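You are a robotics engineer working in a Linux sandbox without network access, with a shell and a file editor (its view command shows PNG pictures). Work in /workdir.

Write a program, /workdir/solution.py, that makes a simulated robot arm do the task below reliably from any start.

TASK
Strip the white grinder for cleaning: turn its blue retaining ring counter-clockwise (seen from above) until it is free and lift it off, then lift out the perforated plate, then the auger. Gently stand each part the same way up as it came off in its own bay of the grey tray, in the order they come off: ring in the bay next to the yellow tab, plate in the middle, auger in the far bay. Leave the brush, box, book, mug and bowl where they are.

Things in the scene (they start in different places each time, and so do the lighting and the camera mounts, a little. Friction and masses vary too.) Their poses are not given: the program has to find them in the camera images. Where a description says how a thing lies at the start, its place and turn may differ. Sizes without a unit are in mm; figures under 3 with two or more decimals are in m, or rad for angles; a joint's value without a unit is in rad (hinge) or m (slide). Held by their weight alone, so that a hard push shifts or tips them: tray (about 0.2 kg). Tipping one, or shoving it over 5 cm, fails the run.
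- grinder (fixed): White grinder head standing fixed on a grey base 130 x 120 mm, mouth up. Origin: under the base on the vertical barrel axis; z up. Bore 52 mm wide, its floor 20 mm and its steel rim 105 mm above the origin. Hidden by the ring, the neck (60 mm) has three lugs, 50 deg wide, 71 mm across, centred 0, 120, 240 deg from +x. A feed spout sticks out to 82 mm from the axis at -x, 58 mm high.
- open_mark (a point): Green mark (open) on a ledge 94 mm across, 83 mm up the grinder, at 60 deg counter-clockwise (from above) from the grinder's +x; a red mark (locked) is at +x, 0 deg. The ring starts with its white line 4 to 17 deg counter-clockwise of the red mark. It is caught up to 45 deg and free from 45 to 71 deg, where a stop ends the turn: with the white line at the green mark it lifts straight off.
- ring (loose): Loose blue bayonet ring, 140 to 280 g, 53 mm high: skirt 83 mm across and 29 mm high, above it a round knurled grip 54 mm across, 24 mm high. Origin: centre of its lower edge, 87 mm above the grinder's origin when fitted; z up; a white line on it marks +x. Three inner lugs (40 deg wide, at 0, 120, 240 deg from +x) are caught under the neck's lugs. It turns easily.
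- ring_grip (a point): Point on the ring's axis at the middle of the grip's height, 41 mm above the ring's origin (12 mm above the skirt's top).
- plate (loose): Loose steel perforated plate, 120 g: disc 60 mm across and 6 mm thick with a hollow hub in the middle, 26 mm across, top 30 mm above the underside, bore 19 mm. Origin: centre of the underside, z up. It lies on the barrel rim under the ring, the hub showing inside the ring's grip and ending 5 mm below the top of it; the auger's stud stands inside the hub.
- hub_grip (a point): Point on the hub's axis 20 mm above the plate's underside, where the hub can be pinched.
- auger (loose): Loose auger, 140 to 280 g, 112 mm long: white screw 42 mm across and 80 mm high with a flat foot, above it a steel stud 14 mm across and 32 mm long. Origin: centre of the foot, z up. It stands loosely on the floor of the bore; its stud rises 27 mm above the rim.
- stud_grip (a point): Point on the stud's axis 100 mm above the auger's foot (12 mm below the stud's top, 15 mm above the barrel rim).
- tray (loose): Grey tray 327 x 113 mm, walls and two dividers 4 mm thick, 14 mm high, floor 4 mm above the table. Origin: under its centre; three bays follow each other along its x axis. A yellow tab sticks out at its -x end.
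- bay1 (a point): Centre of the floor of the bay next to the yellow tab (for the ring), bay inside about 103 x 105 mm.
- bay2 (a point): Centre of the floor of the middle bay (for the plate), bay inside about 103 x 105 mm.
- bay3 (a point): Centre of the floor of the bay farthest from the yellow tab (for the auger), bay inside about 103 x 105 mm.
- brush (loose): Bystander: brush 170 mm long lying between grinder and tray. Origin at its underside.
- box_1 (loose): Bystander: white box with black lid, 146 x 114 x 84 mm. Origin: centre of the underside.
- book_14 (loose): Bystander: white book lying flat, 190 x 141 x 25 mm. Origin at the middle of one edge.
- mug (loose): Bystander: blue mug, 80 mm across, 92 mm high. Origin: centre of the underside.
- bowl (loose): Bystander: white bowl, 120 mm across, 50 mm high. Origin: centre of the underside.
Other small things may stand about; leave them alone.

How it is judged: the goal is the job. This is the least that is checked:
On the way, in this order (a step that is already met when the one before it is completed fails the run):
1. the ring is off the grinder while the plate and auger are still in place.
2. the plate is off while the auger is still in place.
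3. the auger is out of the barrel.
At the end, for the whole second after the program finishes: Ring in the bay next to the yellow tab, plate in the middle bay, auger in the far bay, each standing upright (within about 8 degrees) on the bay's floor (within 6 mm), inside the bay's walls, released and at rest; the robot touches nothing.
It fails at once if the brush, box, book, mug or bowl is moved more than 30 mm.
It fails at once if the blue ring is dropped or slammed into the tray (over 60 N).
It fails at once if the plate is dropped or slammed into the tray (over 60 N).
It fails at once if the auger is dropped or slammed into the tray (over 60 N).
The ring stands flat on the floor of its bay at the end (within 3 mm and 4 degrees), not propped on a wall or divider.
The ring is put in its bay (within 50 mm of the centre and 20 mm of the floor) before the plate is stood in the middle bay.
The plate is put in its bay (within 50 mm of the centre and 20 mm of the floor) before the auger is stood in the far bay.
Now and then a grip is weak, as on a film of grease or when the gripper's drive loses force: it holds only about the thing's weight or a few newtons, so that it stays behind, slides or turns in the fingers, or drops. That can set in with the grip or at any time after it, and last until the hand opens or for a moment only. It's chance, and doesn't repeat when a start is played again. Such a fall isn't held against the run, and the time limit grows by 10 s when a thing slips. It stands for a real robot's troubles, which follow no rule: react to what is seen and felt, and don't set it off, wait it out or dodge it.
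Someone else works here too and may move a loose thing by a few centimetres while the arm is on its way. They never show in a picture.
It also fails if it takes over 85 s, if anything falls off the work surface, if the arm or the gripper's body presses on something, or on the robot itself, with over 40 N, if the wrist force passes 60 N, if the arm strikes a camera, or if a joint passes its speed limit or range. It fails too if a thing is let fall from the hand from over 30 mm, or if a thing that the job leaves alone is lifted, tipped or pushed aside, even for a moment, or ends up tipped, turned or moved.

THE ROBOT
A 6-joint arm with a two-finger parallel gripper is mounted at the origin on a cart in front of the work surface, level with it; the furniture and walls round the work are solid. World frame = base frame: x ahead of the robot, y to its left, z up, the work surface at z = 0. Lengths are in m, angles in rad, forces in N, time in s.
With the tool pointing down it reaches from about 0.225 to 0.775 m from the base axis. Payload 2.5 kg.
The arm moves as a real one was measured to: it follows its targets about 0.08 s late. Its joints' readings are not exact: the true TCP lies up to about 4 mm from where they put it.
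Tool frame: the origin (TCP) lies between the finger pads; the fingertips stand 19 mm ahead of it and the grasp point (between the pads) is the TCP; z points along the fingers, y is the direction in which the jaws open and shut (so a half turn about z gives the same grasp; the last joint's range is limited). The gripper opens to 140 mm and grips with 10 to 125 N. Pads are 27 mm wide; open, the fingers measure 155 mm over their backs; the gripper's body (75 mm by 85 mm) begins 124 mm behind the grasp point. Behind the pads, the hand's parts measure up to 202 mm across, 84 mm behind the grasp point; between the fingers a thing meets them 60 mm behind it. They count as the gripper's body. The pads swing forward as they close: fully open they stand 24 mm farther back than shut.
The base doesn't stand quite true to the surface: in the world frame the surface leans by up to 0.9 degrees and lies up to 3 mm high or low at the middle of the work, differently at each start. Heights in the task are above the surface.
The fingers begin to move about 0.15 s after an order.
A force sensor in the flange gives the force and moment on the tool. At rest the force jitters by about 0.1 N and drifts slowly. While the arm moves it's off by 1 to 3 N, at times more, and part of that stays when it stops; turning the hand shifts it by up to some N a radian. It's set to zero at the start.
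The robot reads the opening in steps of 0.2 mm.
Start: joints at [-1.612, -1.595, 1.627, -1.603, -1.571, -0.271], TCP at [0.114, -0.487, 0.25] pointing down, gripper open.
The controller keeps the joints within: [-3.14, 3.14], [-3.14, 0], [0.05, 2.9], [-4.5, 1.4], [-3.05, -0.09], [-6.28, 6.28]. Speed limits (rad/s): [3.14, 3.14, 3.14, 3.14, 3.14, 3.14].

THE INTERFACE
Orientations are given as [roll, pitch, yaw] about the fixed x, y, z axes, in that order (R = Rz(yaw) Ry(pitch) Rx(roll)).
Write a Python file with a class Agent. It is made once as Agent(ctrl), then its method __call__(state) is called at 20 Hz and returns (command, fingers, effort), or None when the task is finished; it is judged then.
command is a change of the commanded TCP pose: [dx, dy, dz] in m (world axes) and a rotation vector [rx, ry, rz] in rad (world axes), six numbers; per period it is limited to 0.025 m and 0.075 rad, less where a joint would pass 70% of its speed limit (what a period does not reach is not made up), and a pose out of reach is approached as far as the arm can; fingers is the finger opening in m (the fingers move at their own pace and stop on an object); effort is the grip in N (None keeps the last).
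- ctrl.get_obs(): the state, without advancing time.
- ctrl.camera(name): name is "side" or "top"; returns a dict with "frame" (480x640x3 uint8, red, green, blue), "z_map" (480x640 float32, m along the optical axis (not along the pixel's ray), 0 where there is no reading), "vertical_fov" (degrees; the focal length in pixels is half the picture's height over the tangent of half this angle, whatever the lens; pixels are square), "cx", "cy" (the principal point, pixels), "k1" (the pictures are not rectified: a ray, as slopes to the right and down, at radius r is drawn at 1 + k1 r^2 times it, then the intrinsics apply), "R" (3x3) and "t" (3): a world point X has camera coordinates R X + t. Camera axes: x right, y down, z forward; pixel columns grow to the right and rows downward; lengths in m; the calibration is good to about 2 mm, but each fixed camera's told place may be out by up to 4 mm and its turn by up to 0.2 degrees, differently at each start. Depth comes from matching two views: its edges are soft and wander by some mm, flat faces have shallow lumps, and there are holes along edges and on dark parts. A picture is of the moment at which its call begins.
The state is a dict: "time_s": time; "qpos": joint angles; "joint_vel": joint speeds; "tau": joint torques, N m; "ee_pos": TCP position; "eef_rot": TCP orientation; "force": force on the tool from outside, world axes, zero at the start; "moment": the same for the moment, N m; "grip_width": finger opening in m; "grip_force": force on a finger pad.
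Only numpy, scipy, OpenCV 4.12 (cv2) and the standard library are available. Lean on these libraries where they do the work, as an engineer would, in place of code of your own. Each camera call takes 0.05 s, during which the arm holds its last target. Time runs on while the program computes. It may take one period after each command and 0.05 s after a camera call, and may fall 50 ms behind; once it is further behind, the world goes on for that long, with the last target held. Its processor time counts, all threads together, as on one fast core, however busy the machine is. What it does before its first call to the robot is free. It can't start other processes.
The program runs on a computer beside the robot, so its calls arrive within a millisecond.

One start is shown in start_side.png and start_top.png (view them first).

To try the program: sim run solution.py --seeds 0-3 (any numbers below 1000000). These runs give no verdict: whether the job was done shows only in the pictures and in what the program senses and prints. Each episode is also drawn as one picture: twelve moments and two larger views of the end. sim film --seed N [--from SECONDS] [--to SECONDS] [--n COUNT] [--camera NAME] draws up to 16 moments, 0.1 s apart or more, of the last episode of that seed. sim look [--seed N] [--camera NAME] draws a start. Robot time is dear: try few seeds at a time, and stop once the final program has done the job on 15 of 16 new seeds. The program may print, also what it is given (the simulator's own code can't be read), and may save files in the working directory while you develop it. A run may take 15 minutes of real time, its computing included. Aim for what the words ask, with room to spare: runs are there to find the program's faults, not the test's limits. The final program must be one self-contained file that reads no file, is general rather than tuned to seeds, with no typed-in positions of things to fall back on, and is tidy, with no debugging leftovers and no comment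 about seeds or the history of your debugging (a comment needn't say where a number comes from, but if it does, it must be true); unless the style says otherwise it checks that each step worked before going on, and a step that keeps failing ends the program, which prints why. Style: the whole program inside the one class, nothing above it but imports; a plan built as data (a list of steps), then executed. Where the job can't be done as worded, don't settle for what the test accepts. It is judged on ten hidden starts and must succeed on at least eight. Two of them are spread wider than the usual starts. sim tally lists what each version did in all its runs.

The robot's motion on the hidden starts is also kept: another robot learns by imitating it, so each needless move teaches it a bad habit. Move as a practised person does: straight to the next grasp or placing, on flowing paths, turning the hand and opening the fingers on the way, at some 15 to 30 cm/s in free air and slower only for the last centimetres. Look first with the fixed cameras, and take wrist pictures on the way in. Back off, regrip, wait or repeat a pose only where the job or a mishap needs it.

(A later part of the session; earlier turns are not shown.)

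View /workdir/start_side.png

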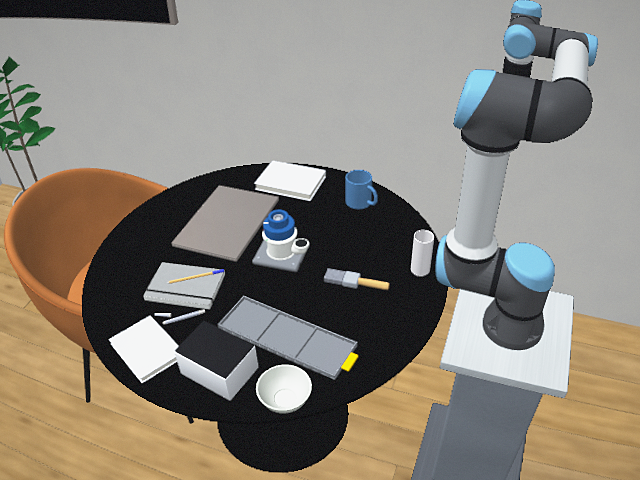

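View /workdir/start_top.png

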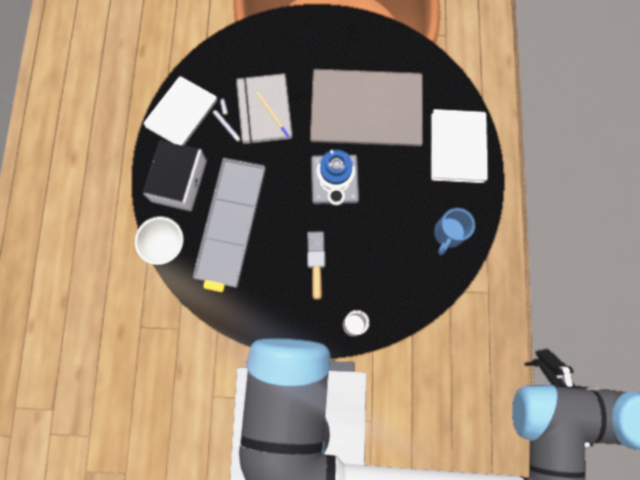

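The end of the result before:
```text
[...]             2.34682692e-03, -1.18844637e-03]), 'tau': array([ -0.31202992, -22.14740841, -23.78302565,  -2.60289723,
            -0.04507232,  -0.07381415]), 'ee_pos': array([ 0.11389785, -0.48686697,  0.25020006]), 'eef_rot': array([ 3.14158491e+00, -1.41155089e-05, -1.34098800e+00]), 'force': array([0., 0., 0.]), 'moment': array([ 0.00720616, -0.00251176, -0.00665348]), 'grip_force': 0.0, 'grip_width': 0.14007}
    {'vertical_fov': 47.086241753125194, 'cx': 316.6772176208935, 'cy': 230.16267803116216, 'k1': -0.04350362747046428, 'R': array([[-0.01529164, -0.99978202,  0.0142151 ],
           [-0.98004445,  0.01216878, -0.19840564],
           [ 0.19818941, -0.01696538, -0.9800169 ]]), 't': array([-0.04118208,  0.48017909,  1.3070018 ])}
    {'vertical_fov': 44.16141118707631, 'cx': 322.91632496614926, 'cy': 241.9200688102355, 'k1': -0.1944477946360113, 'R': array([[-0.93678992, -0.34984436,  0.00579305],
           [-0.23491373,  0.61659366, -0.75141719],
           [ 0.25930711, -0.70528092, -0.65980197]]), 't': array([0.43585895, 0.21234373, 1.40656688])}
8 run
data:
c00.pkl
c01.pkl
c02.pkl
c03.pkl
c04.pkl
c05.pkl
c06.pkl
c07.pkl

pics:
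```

```bash
cd /workdir; cat > v.py <<'E'
import pickle,cv2,numpy as np
D=[pickle.load(open('data/c%02d.pkl'%k,'rb')) for k in range(8)]
for n in ('top','side'):
    im=[d[n][0]['frame'][:,:,::-1] for d in D]
    cv2.imwrite('m_%s.png'%n,np.vstack([np.hstack(im[0:3]),np.hstack(im[3:6]),np.hstack(im[6:8]+[im[0]*0])]))
E
python3 v.py; python3 -c "import matplotlib; print(1)"
```

View /workdir/m_top.png

View /workdir/m_side.png

```text
Traceback (most recent call last):
  File "<string>", line 1, in <module>
    import matplotlib; print(1)
    ^^^^^^^^^^^^^^^^^
ModuleNotFoundError: No module named 'matplotlib'
```

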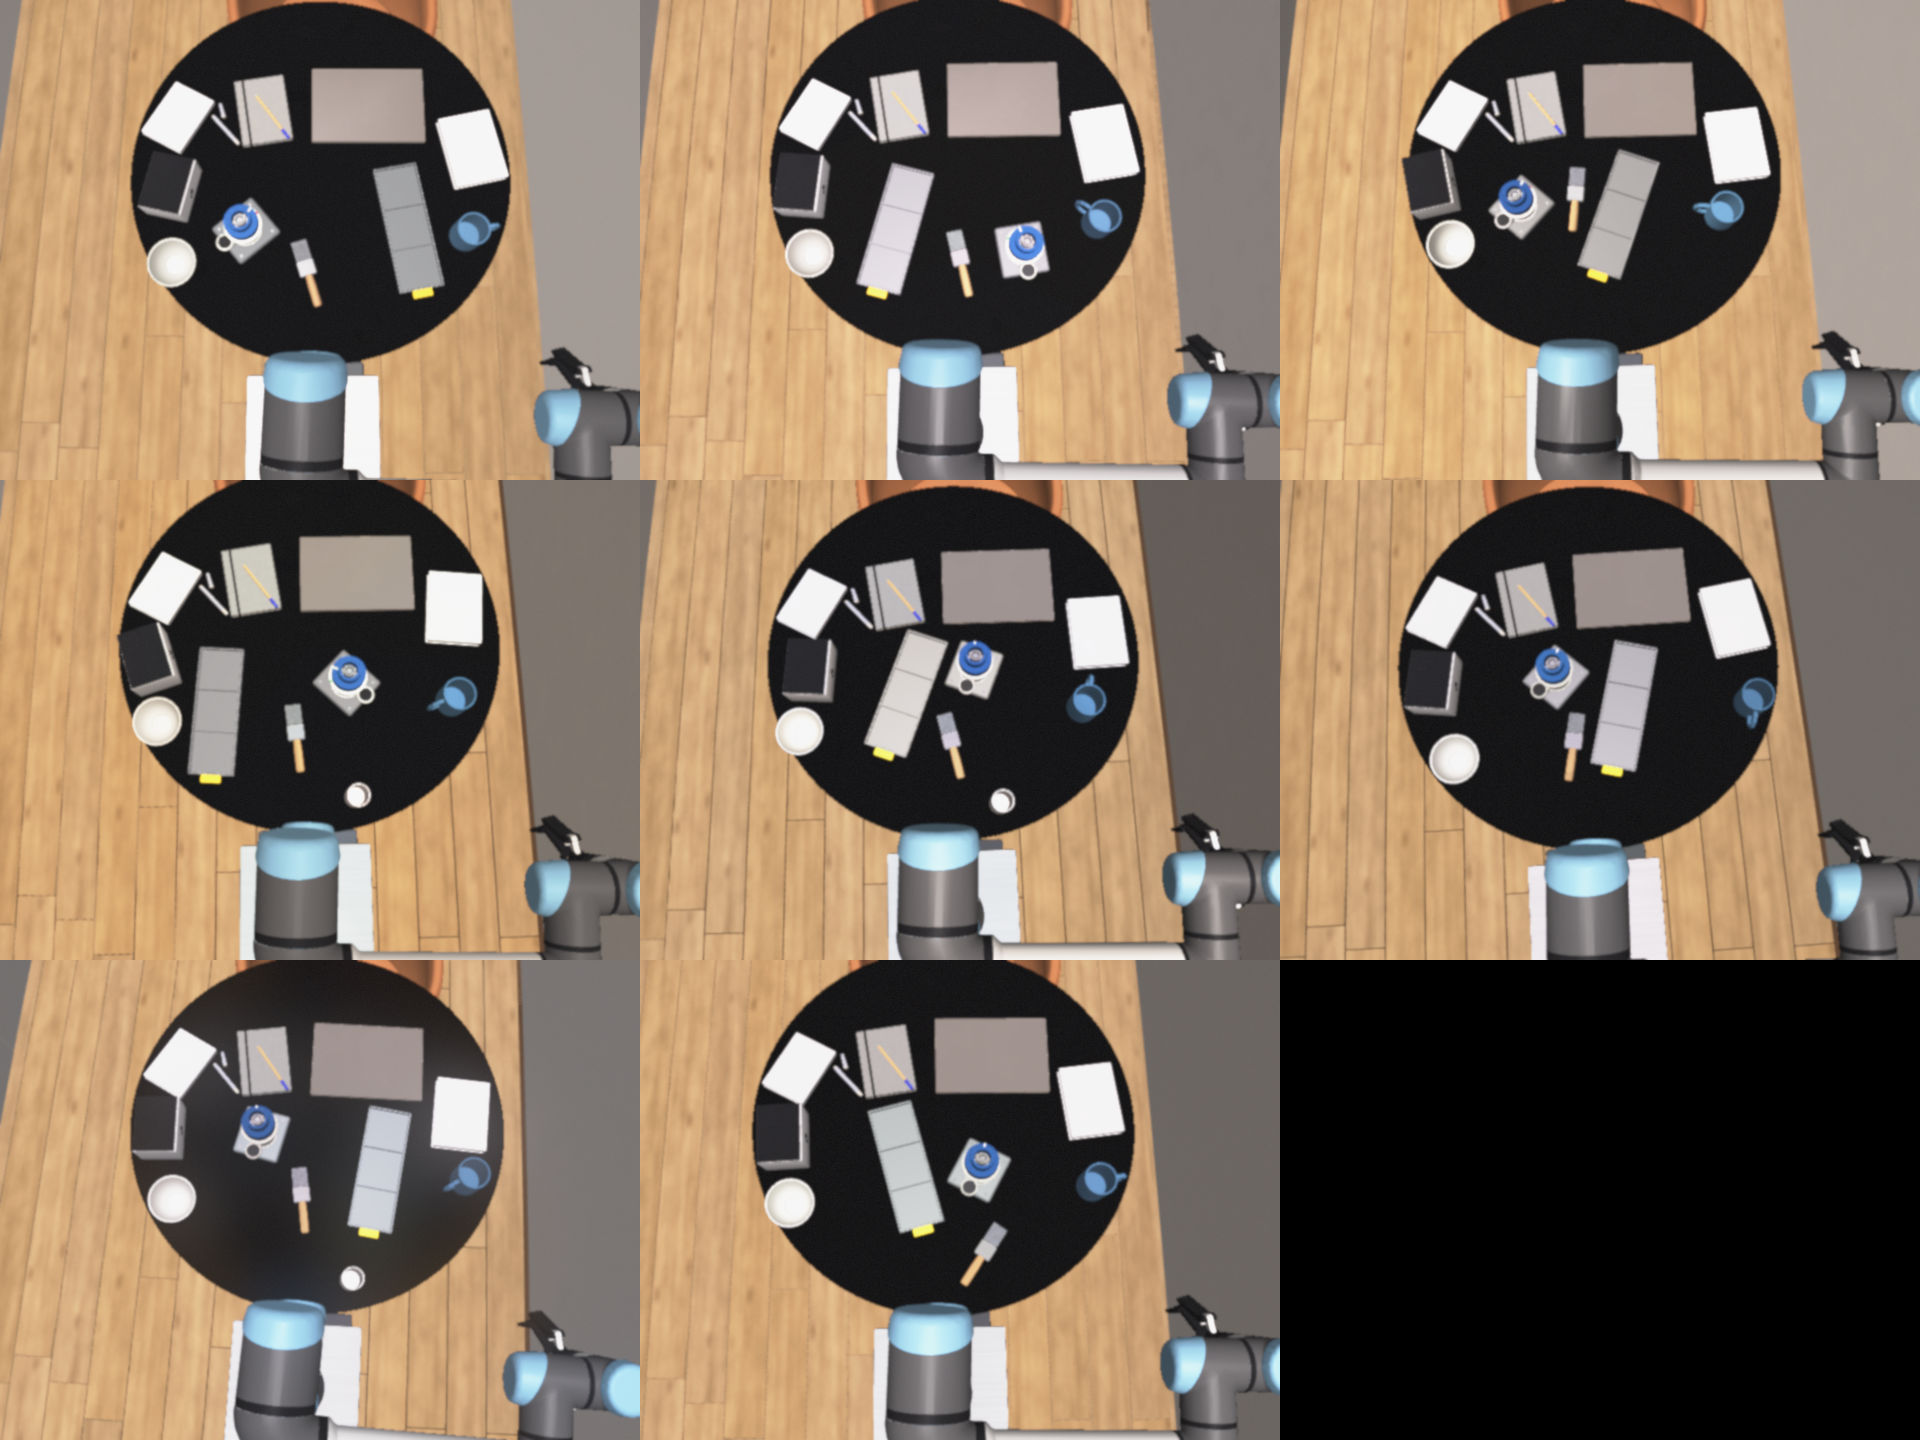

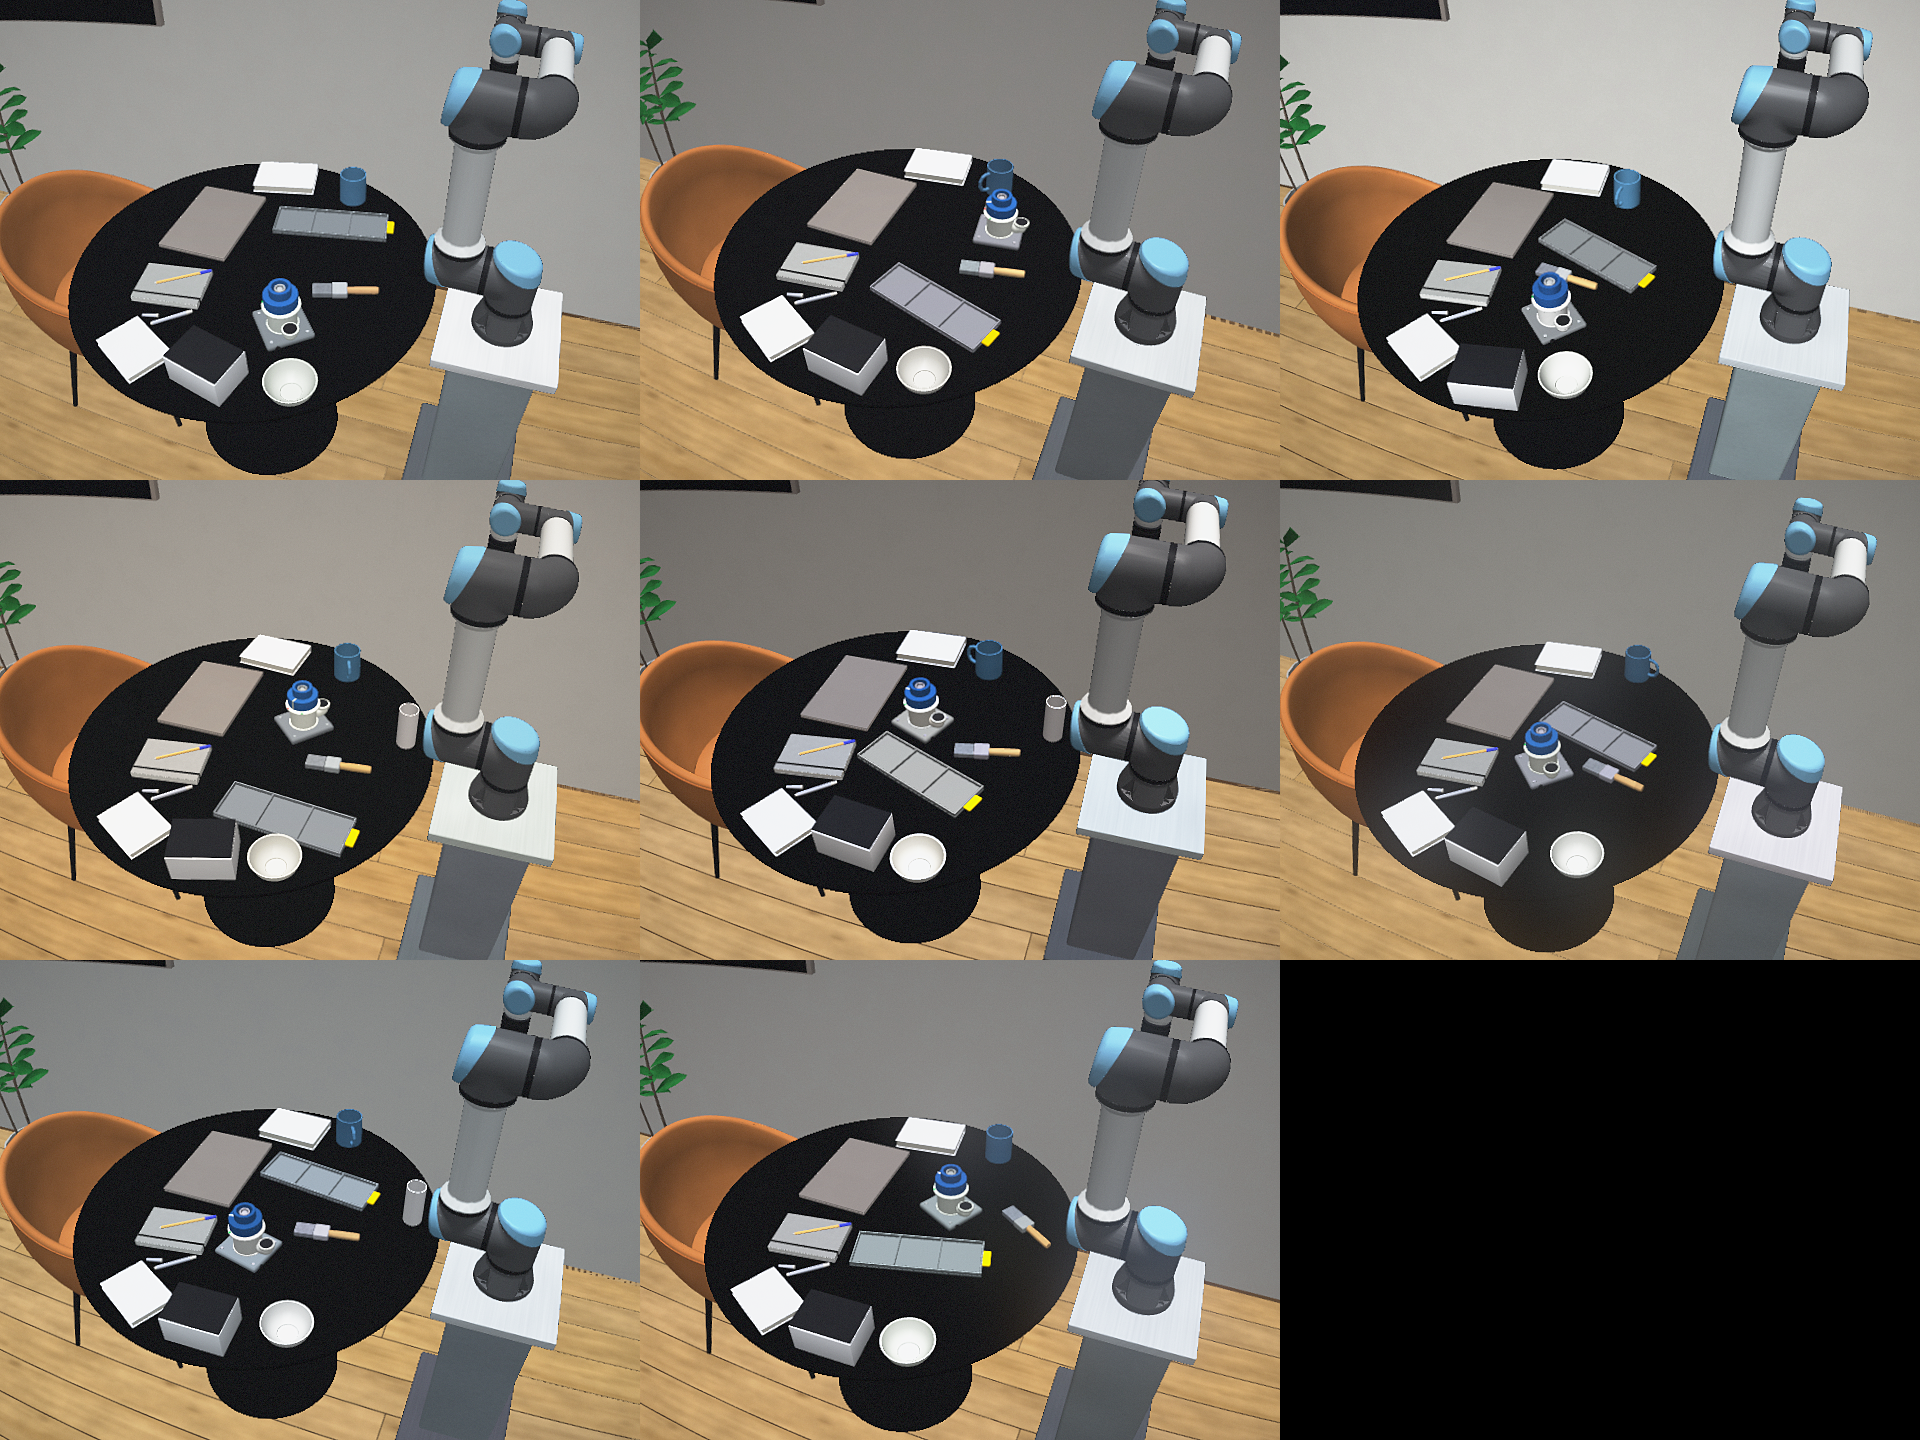

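```bash
cd /workdir; cat > util.py <<'E'
import pickle,cv2,numpy as np
def load(k): return pickle.load(open('data/c%02d.pkl'%k,'rb'))
def KD(c):
    f=240/np.tan(np.radians(c['vertical_fov'])/2)
    return np.array([[f,0,c['cx']],[0,f,c['cy']],[0,0,1]]),np.array([c['k1'],0,0,0])
def rays(c):
    K,D=KD(c)
    u,v=np.meshgrid(np.arange(640.),np.arange(480.))
    r=cv2.undistortPoints(np.stack([u,v],-1).reshape(-1,1,2),K,D).reshape(480,640,2)
    return np.dstack([r,np.ones((480,640))])
def cloud(c):
    return (rays(c)*c['z_map'][...,None]-c['t'])@c['R']
def proj(c,P):
    K,D=KD(c); p=np.asarray(P)@c['R'].T+c['t']; s=p[...,:2]/p[...,2:]
    s=s*(1+c['k1']*(s*s).sum(-1,keepdims=True))
    return s*K[0,0]+K[:2,2]
def hcol(c,lo=-0.02,hi=0.15):
    h=cloud(c)[...,2]
    im=cv2.applyColorMap((np.clip((h-lo)/(hi-lo),0,1)*255).astype('u1'),cv2.COLORMAP_TURBO)
    im[c['z_map']==0]=0
    return im
E
cat > v.py <<'E'
from util import *
d=load(0)
rows=[]
for n in ('top','side'):
    c=d[n][0]
    rows.append(np.hstack([hcol(c),hcol(c,-0.015,0.02),hcol(d[n][1],-0.015,0.02)]))
cv2.imwrite('a.png',np.vstack(rows))
rows=[]
for k in range(4):
    d=load(k); r=[]
    c=d['top'][0]; P=cloud(c); f=c['frame'].astype(int)
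    m=(f[...,2]-f[...,0]>60)&(P[...,2]>.1)&(P[...,2]<.16)&(P[...,0]>.25)
    g=np.median(P[m],0); print(g); g[2]=.09
    for n in ('top','side'):
        c=d[n][0]; u,v=proj(c,g).astype(int)
        for im in (c['frame'][...,::-1],hcol(c)):
            r.append(cv2.resize(im[v-40:v+40,u-40:u+40],None,fx=5,fy=5,interpolation=cv2.INTER_NEAREST))
    rows.append(np.hstack(r))
cv2.imwrite('b.png',np.vstack(rows))
E
python3 v.py
```

View /workdir/a.png

View /workdir/b.png

```text
[0.49594025 0.16345469 0.12501023]
[ 0.42875389 -0.18192254  0.12390297]
[0.54730516 0.16419477 0.12741635]
[ 0.54119015 -0.10317763  0.12255973]
```

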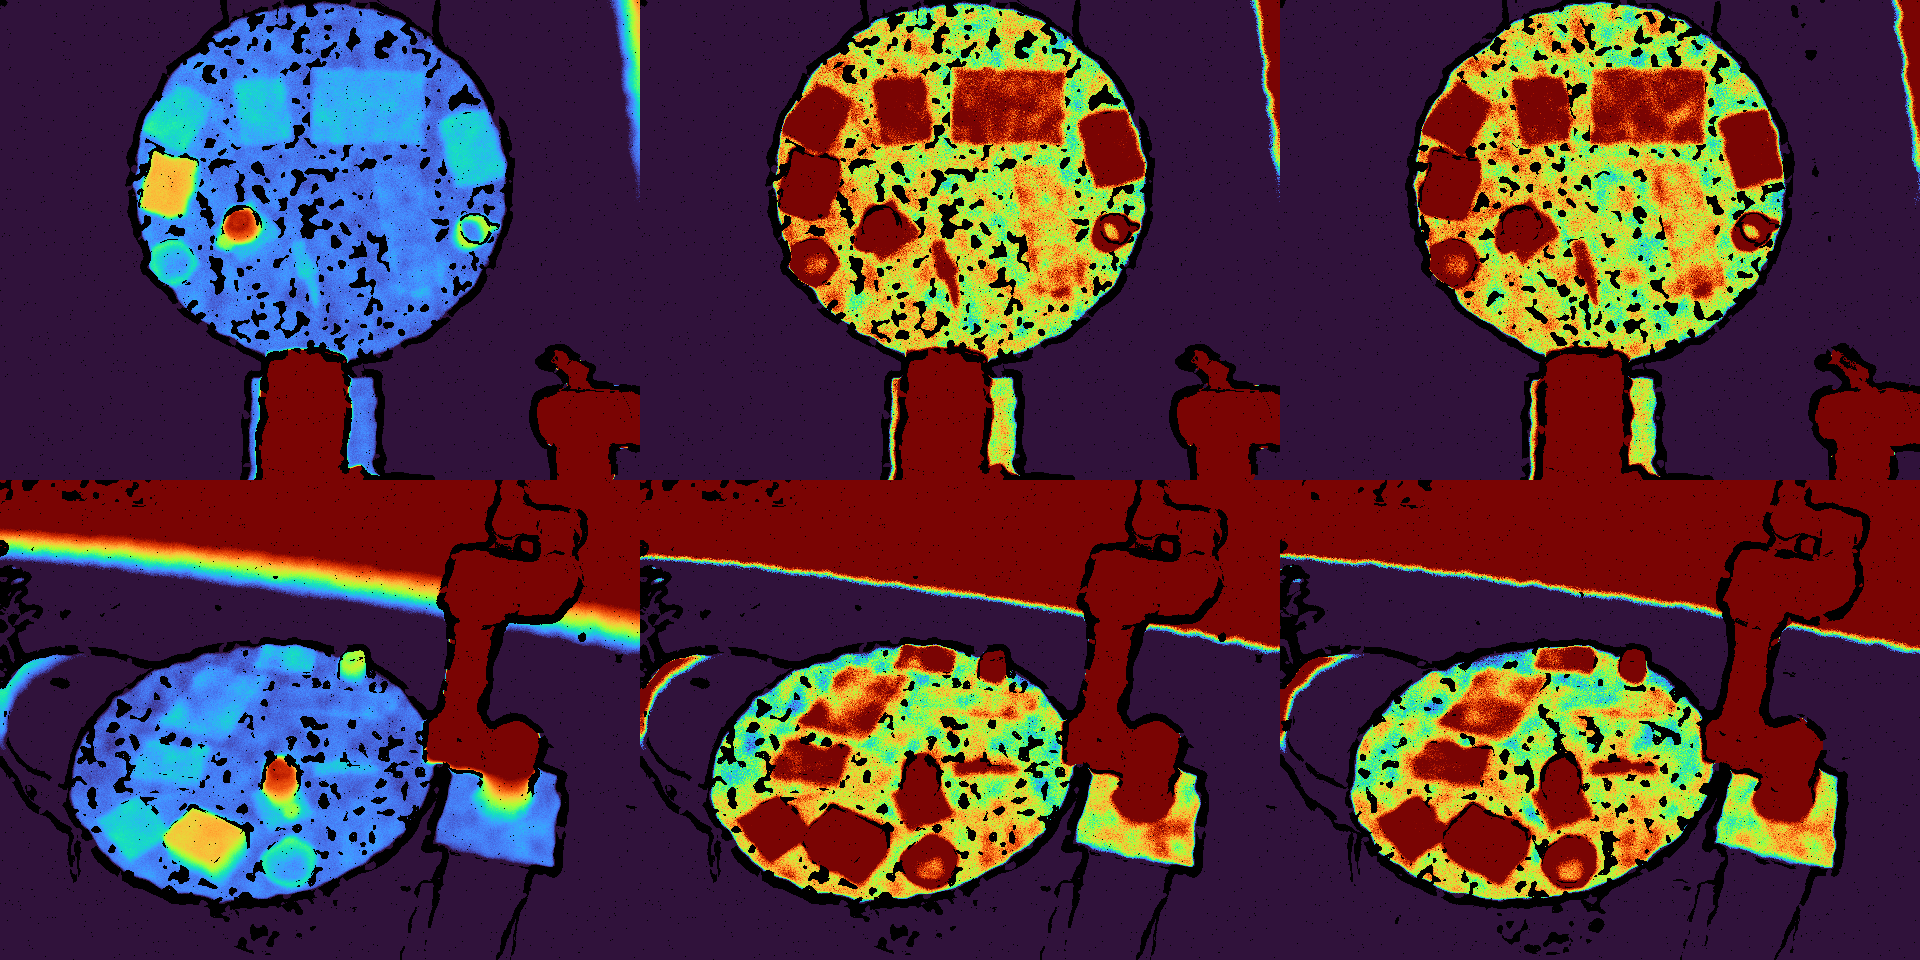

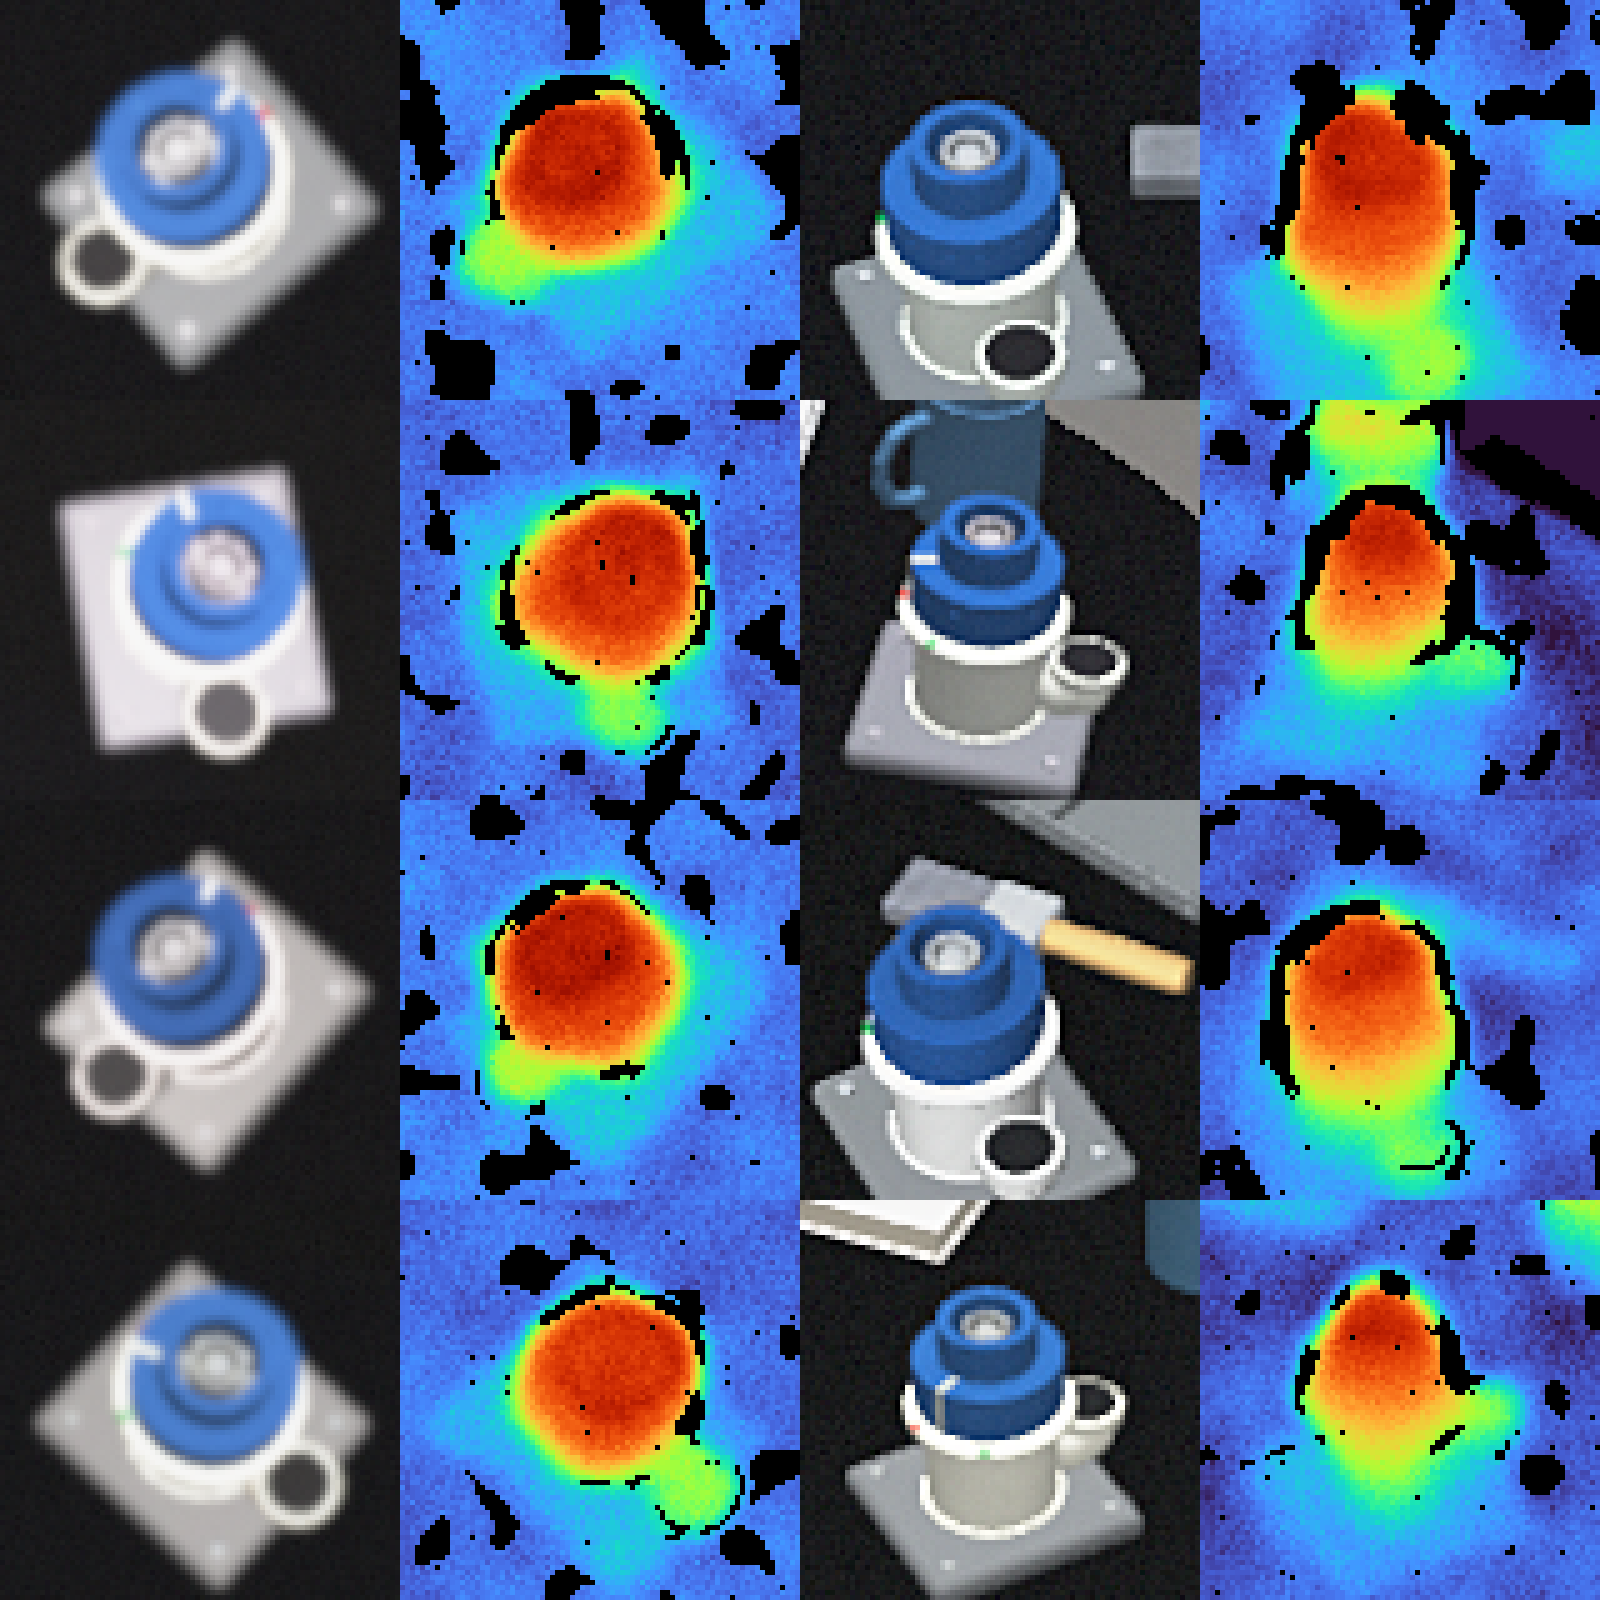

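```bash
cd /workdir; cat > v.py <<'E'
from util import *
for k in range(8):
    d=load(k)
    for n in ('top','side'):
        o=[]
        for c in d[n]:
            P=cloud(c); g=c['frame'].mean(2)
            m=(c['z_map']>0)&(abs(P[...,2])<.02)&(P[...,0]>.2)
            m&=cv2.erode((g<np.percentile(g[m],45)+15).astype('u1'),np.ones((7,7)))>0
            p=P[m];A=np.c_[p[:,0]-.5,p[:,1],np.ones(len(p))];w=np.ones(len(p),bool)
            for i in range(4):
                x=np.linalg.lstsq(A[w],p[w,2],rcond=None)[0]; r=A@x-p[:,2]; w=abs(r)<.008
            o.append('%6.2f %6.2f %5.1f (%d,%.1f)'%(np.degrees(x[0]),np.degrees(x[1]),x[2]*1e3,w.sum(),r[w].std()*1e3))
        print(k,n.ljust(4),' | '.join(o), np.round(-c['R'].T@c['t'],3))
rows=[]
for k in (0,4,5,6):
    d=load(k);r=[]
    for n in('top','side'):
        c=d[n][0];f=c['frame'].astype(int)
        m=(np.minimum(f[...,0],f[...,1])-f[...,2]>110)
        v,u=np.argwhere(m).mean(0).astype(int)
        print(n,m.sum(),f[v,u])
        if n=='top': im=c['frame'][v-140:v+20,u-80:u+80]
        else: im=c['frame'][v-100:v+60,u-140:u+20]
        r.append(cv2.resize(im[...,::-1],None,fx=3,fy=3,interpolation=cv2.INTER_NEAREST))
    rows.append(np.vstack(r))
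cv2.imwrite('a.png',np.hstack(rows))
E
python3 v.py
```

View /workdir/a.png

```text
0 top   -0.09   0.45   5.5 (41786,3.6) |  -0.04   0.50   5.0 (43074,3.6) |  -0.07   0.49   5.3 (43567,3.6) [ 0.217 -0.019  1.388]
0 side  -0.29   0.60   3.5 (27488,3.6) |  -0.23   0.63   3.6 (27516,3.7) |  -0.22   0.48   3.8 (27476,3.7) [0.099 1.038 1.093]
1 top    0.70   0.13   3.3 (42004,3.5) |   0.70   0.10   3.4 (42962,3.5) |   0.76   0.09   3.4 (42950,3.5) [ 0.199 -0.033  1.398]
1 side   0.85   0.14  -1.9 (25870,3.7) |   0.89   0.02  -1.9 (25703,3.7) |   0.91   0.01  -1.3 (26041,3.7) [0.083 1.038 1.092]
2 top    0.25   0.64   3.9 (41766,3.5) |   0.24   0.64   3.6 (43043,3.6) |   0.20   0.62   3.6 (42835,3.6) [ 0.2   -0.041  1.407]
2 side   0.18   0.76  -5.0 (27554,3.7) |   0.19   0.71  -5.2 (27839,3.6) |   0.17   0.80  -5.6 (26065,3.7) [0.118 1.035 1.109]
3 top   -0.79   0.08   3.3 (43187,3.6) |  -0.74   0.02   3.3 (42489,3.5) |  -0.79   0.04   3.3 (42902,3.6) [ 0.237 -0.018  1.385]
3 side  -0.82  -0.02  -2.8 (24958,3.7) |  -0.71   0.05  -3.4 (25589,3.6) |  -0.73  -0.04  -3.0 (25708,3.5) [0.13  1.053 1.108]
4 top   -0.07   0.72   3.1 (39300,3.6) |  -0.07   0.73   3.0 (40758,3.6) |  -0.06   0.77   2.8 (39285,3.6) [ 0.194 -0.038  1.409]
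4 side  -0.14   0.57  -3.0 (26877,3.6) |  -0.06   0.53  -3.4 (26083,3.6) |  -0.08   0.55  -3.5 (25877,3.6) [0.13  1.029 1.101]
5 top   -0.62  -0.07  -7.4 (43828,3.6) |  -0.59  -0.03  -7.4 (43382,3.6) |  -0.60  -0.04  -7.7 (44087,3.5) [ 0.233 -0.016  1.385]
5 side  -0.63  -0.20   2.4 (29725,3.7) |  -0.61  -0.23   2.6 (29863,3.7) |  -0.66  -0.21   2.6 (29928,3.8) [0.117 1.057 1.109]
6 top   -0.58   0.04  -0.3 (47499,3.6) |  -0.58   0.04  -0.4 (47335,3.6) |  -0.55   0.07  -0.2 (46680,3.7) [ 0.217 -0.042  1.411]
6 side  -0.54   0.25  -4.6 (27597,3.6) |  -0.54   0.01  -3.9 (26390,3.6) |  -0.44   0.13  -4.6 (25739,3.6) [0.114 1.037 1.114]
7 top    0.44   0.67  -1.3 (44239,3.5) |   0.43   0.62  -1.1 (45721,3.5) |   0.45   0.71  -1.1 (45216,3.5) [ 0.211 -0.025  1.377]
7 side   0.29   0.73   7.8 (23146,3.6) |   0.33   0.69   8.1 (23208,3.5) |   0.30   0.72   7.9 (23177,3.5) [0.093 1.014 1.085]
top 150 [247 244  97]
side 87 [246 239  10]
top 135 [247 247 122]
side 156 [247 247  10]
top 150 [247 246 105]
side 109 [246 243  10]
top 127 [247 246 127]
side 99 [247 244  10]
```

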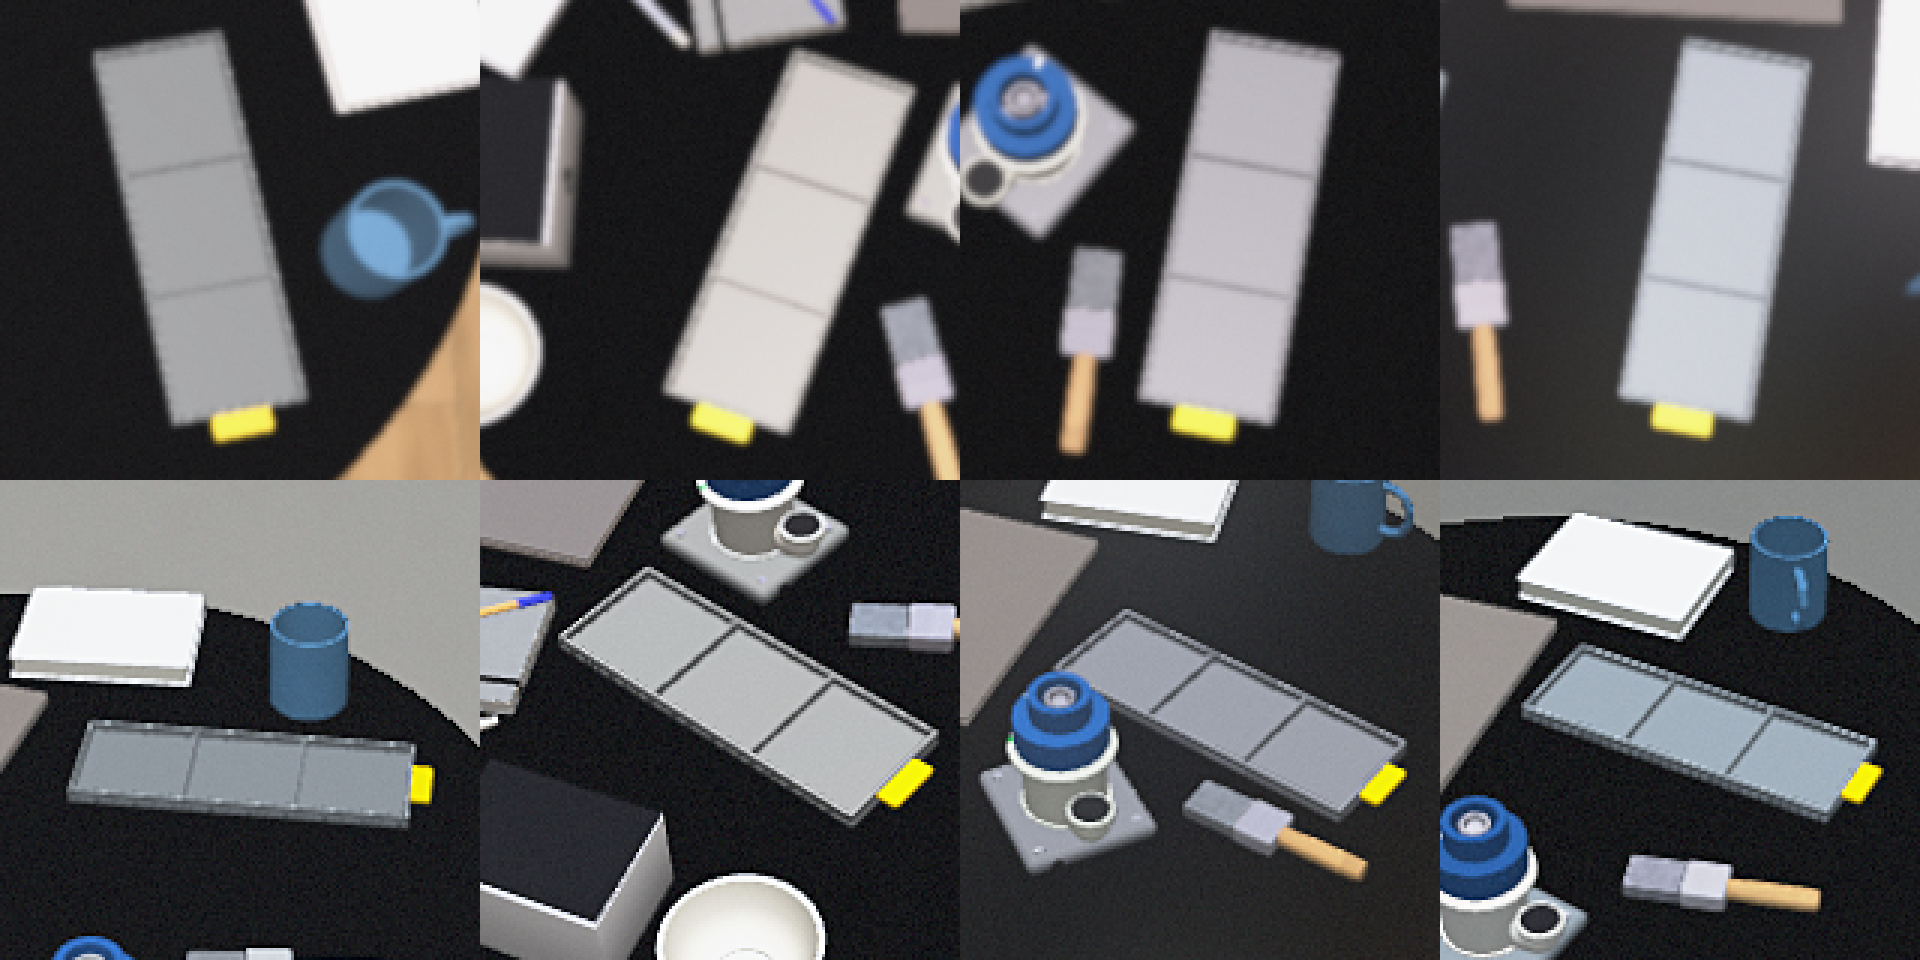

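```bash
cd /workdir; cat > per.py <<'E'
from util import *
from scipy.optimize import minimize
from scipy.spatial.transform import Rotation as Rot
import time
def plane(c):
    P=cloud(c); g=c['frame'].mean(2)
    m=(c['z_map']>0)&(abs(P[...,2])<.02)&(P[...,0]>.2)
    m&=cv2.erode((g<np.percentile(g[m],45)+15).astype('u1'),np.ones((7,7)))>0
    p=P[m];A=np.c_[p[:,0]-.5,p[:,1],np.ones(len(p))];w=np.ones(len(p),bool)
    for i in range(4):
        x=np.linalg.lstsq(A[w],p[w,2],rcond=None)[0]; r=A@x-p[:,2]; w=abs(r)<.008
    return x
def level(c,x):
    Q=Rot.from_rotvec([x[1],-x[0],0]).as_matrix(); o=np.array([.5,0,x[2]])-Q@[.5,0,0]
    c=dict(c); c['t']=c['R']@o+c['t']; c['R']=c['R']@Q; return c
def field(F,eps,s=1.0):
    F=cv2.GaussianBlur(F.astype('f4'),(0,0),s)
    g=np.dstack([cv2.Sobel(F,-1,1,0),cv2.Sobel(F,-1,0,1)])/8
    return g/np.sqrt((g*g).sum(2,keepdims=True)+eps**2)
def cyl(r,z0,z1):
    a=np.linspace(0,2*np.pi,32,endpoint=False)
    return np.array([[r*np.cos(t),r*np.sin(t),z] for z in(z0,z1) for t in a])
RING=[cyl(.0415,.087,.116),cyl(.027,.116,.140)]
TRAY=[np.array([[x,y,z] for x in(-.1635,.1635) for y in(-.0565,.0565) for z in(0,.014)])]
def place(P,p):
    return P@Rot.from_rotvec([0,0,p[2]]).as_matrix().T+[p[0],p[1],0]
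def outline(c,solid,p):
    hulls=[];pts=[];ns=[]
    for V in solid:
        uv=proj(c,place(V,p)).astype('f4'); i=cv2.convexHull(uv,returnPoints=False)[:,0]; i=np.r_[i,i[0]]
        d=np.diff(uv[i],axis=0); L=np.linalg.norm(d,axis=1); s=np.r_[0,np.cumsum(L)]
        q=np.arange(.5,s[-1],2.5); k=np.searchsorted(s,q)-1
        pts.append(V[i[k]]+((q-s[k])/L[k])[:,None]*(V[i[k+1]]-V[i[k]]))
        ns.append(np.c_[-d[k,1],d[k,0]]/L[k,None]); hulls.append(uv[i])
    P=[];N=[]
    for j in range(len(solid)):
        uv=proj(c,place(pts[j],p))
        keep=[all(cv2.pointPolygonTest(h,tuple(u),False)<0 for k,h in enumerate(hulls) if k!=j) for u in uv]
        P.append(pts[j][keep]);N.append(ns[j][keep])
    return np.vstack(P),np.vstack(N)
def score(c,G,P,N,p):
    uv=proj(c,place(P,p)).astype('f4')
    return (cv2.remap(G,uv[None],None,cv2.INTER_LINEAR)[0]*N).sum(1).mean()
def fit(c,G,solid,p,n):
    p=np.array(p,float)
    best=max(((score(c,G,*PN,p+[x,y,0]),x,y) for PN in [outline(c,solid,p)] for x in np.arange(-.015,.016,.003) for y in np.arange(-.015,.016,.003)))
    p+=[best[1],best[2],0]
    P,N=outline(c,solid,p); S=np.diag([.002,.002,.015])[:n]
    r=minimize(lambda x:-score(c,G,P,N,p+x@S),np.zeros(n),method='Nelder-Mead',options=dict(initial_simplex=np.vstack([np.zeros(n),np.eye(n)]),xatol=.05,fatol=1e-3))
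    return p+r.x@S,-r.fun
if __name__=='__main__':
  for mode in (0,1,.5):
    E=[]
    for k in range(8):
        d=load(k); pl={n:plane(d[n][0]) for n in('top','side')}
        res={}
        for n in('top','side'):
            x=pl[n].copy(); x[2]=mode*x[2]+(1-mode)*.15*(pl['top'][2]+pl['side'][2])
            c=level(d[n][0],x); f=c['frame'].astype('f4')
            B=field(np.maximum(f[...,2]-f[...,0],0),15); G=field(np.log(f.mean(2)+25),.15)
            if n=='top':
                P=cloud(c); m=(f[...,2]-f[...,0]>50)&(P[...,2]>.105)&(P[...,2]<.15)&(P[...,0]>.25)
                g=np.r_[np.median(P[m],0)[:2],0]
                m=(np.minimum(f[...,0],f[...,1])-f[...,2]>90)&(abs(P[...,2])<.03)&(c['z_map']>0)
                tab=np.median(P[m],0)
                cand=[np.r_[tab[:2]+.173*np.array([np.cos(a),np.sin(a)]),a] for a in np.radians(np.arange(0,360,2))]
                t=max(cand,key=lambda p:score(c,G,*outline(c,TRAY,p),p))
            g,s=fit(c,B,RING,g,2); t,s2=fit(c,G,TRAY,t,3); res[n]=np.r_[g[:2],t,s,s2]
        e=(res['side']-res['top'])[:5]*1e3; E.append(e)
        print(mode,k,res['top'].round(3),res['side'][5:].round(2),e.round(1),np.linalg.norm(tab[:2]-res['top'][2:4]).round(4))
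    print(np.mean(E,0).round(1),np.std(E,0).round(1))
E
python3 per.py
```

```text
0 0 [ 0.517  0.173  0.525 -0.244  0.182  0.872  0.804] [0.91 0.86] [-10.4   4.   -7.7  10.1   1.9] 0.1749
0 1 [ 0.444 -0.187  0.504  0.137  6.012  0.86   0.847] [0.86 0.85] [-1.2 -1.8  1.4 -0.9 -4.9] 0.1753
0 2 [ 0.568  0.175  0.543 -0.082  5.925  0.819  0.809] [0.89 0.87] [-2.6  6.1  0.8 10.1  4.4] 0.1751
0 3 [ 0.553 -0.108  0.486  0.225  6.211  0.845  0.812] [0.88 0.72] [-0.3 -7.9  2.4 -7.8 -6.1] 0.1748
0 4 [ 0.62  -0.076  0.563  0.105  5.917  0.846  0.847] [0.85 0.84] [-2.6  1.8 -1.1  1.3  2.2] 0.176
0 5 [ 0.621  0.069  0.533 -0.103  6.022  0.832  0.827] [0.85 0.69] [  2.2  -8.1   5.7  -8.3 -11.6] 0.1743
0 6 [ 0.636  0.127  0.56  -0.192  6.151  0.774  0.771] [0.86 0.86] [-0.2 -5.8  2.  -3.6 -7.9] 0.1753
0 7 [ 0.543 -0.106  0.555  0.083  0.261  0.83   0.828] [0.85 0.86] [-2.2  2.6 -0.7  2.8 -5.1] 0.1747
[-2.2 -1.2  0.3  0.5 -3.4] [3.4 5.2 3.6 6.7 5.2]
1 0 [ 0.516  0.172  0.523 -0.243  0.181  0.867  0.811] [0.91 0.86] [-10.4   6.4  -7.5  11.8   1.7] 0.1738
1 1 [ 0.443 -0.186  0.504  0.137  6.012  0.855  0.85 ] [0.86 0.85] [ 0.1 -4.9  2.8 -2.1 -4. ] 0.1747
1 2 [ 0.567  0.175  0.542 -0.082  5.926  0.813  0.816] [0.89 0.86] [0.5 2.6 3.7 4.7 1.6] 0.1739
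1 3 [ 0.553 -0.108  0.485  0.225  6.209  0.841  0.817] [0.88 0.72] [  2.  -12.    3.8  -9.3  -2.6] 0.1742
1 4 [ 0.619 -0.076  0.563  0.104  5.914  0.842  0.849] [0.85 0.84] [-0.3 -2.   0.8 -0.8  2.9] 0.1754
1 5 [ 0.623  0.07   0.535 -0.104  6.017  0.84   0.816] [0.85 0.69] [-1.3 -5.4  2.1 -4.  -5.1] 0.1761
1 6 [ 0.636  0.126  0.56  -0.192  6.151  0.773  0.77 ] [0.86 0.85] [ 2.4 -9.2  3.4 -8.2 -8.5] 0.1755
1 7 [ 0.543 -0.106  0.556  0.083  0.26   0.833  0.824] [0.84 0.86] [-6.  10.5 -4.   8.7 -4.4] 0.1753
[-1.6 -1.8  0.7  0.1 -2.3] [4.1 7.3 3.9 7.2 3.7]
0.5 0 [ 0.517  0.173  0.524 -0.244  0.18   0.869  0.808] [0.91 0.86] [-10.4   5.1  -7.4  11.    2.9] 0.1743
0.5 1 [ 0.443 -0.186  0.504  0.137  6.011  0.857  0.848] [0.86 0.85] [-0.5 -3.4  2.2 -1.3 -3. ] 0.175
0.5 2 [ 0.567  0.175  0.542 -0.082  5.925  0.816  0.814] [0.89 0.87] [-1.   4.7  2.2  7.6  1.3] 0.1743
0.5 3 [ 0.553 -0.108  0.485  0.225  6.21   0.843  0.814] [0.88 0.72] [ 0.7 -9.9  3.1 -8.6 -4.5] 0.1745
0.5 4 [ 0.619 -0.076  0.563  0.105  5.916  0.844  0.848] [0.85 0.84] [-1.6 -0.2 -0.2  0.1  2.2] 0.1756
0.5 5 [ 0.622  0.069  0.534 -0.104  6.019  0.836  0.821] [0.85 0.69] [  0.5  -6.8   3.9  -6.5 -11.4] 0.1754
0.5 6 [ 0.636  0.126  0.56  -0.192  6.151  0.773  0.77 ] [0.86 0.86] [ 1.  -7.5  2.7 -6.  -9.9] 0.1755
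0.5 7 [ 0.543 -0.106  0.556  0.083  0.26   0.832  0.826] [0.84 0.86] [-3.9  6.4 -2.3  5.7 -2.9] 0.1751
[-1.9 -1.4  0.5  0.2 -3.2] [3.5 6.  3.5 6.7 5. ]
```

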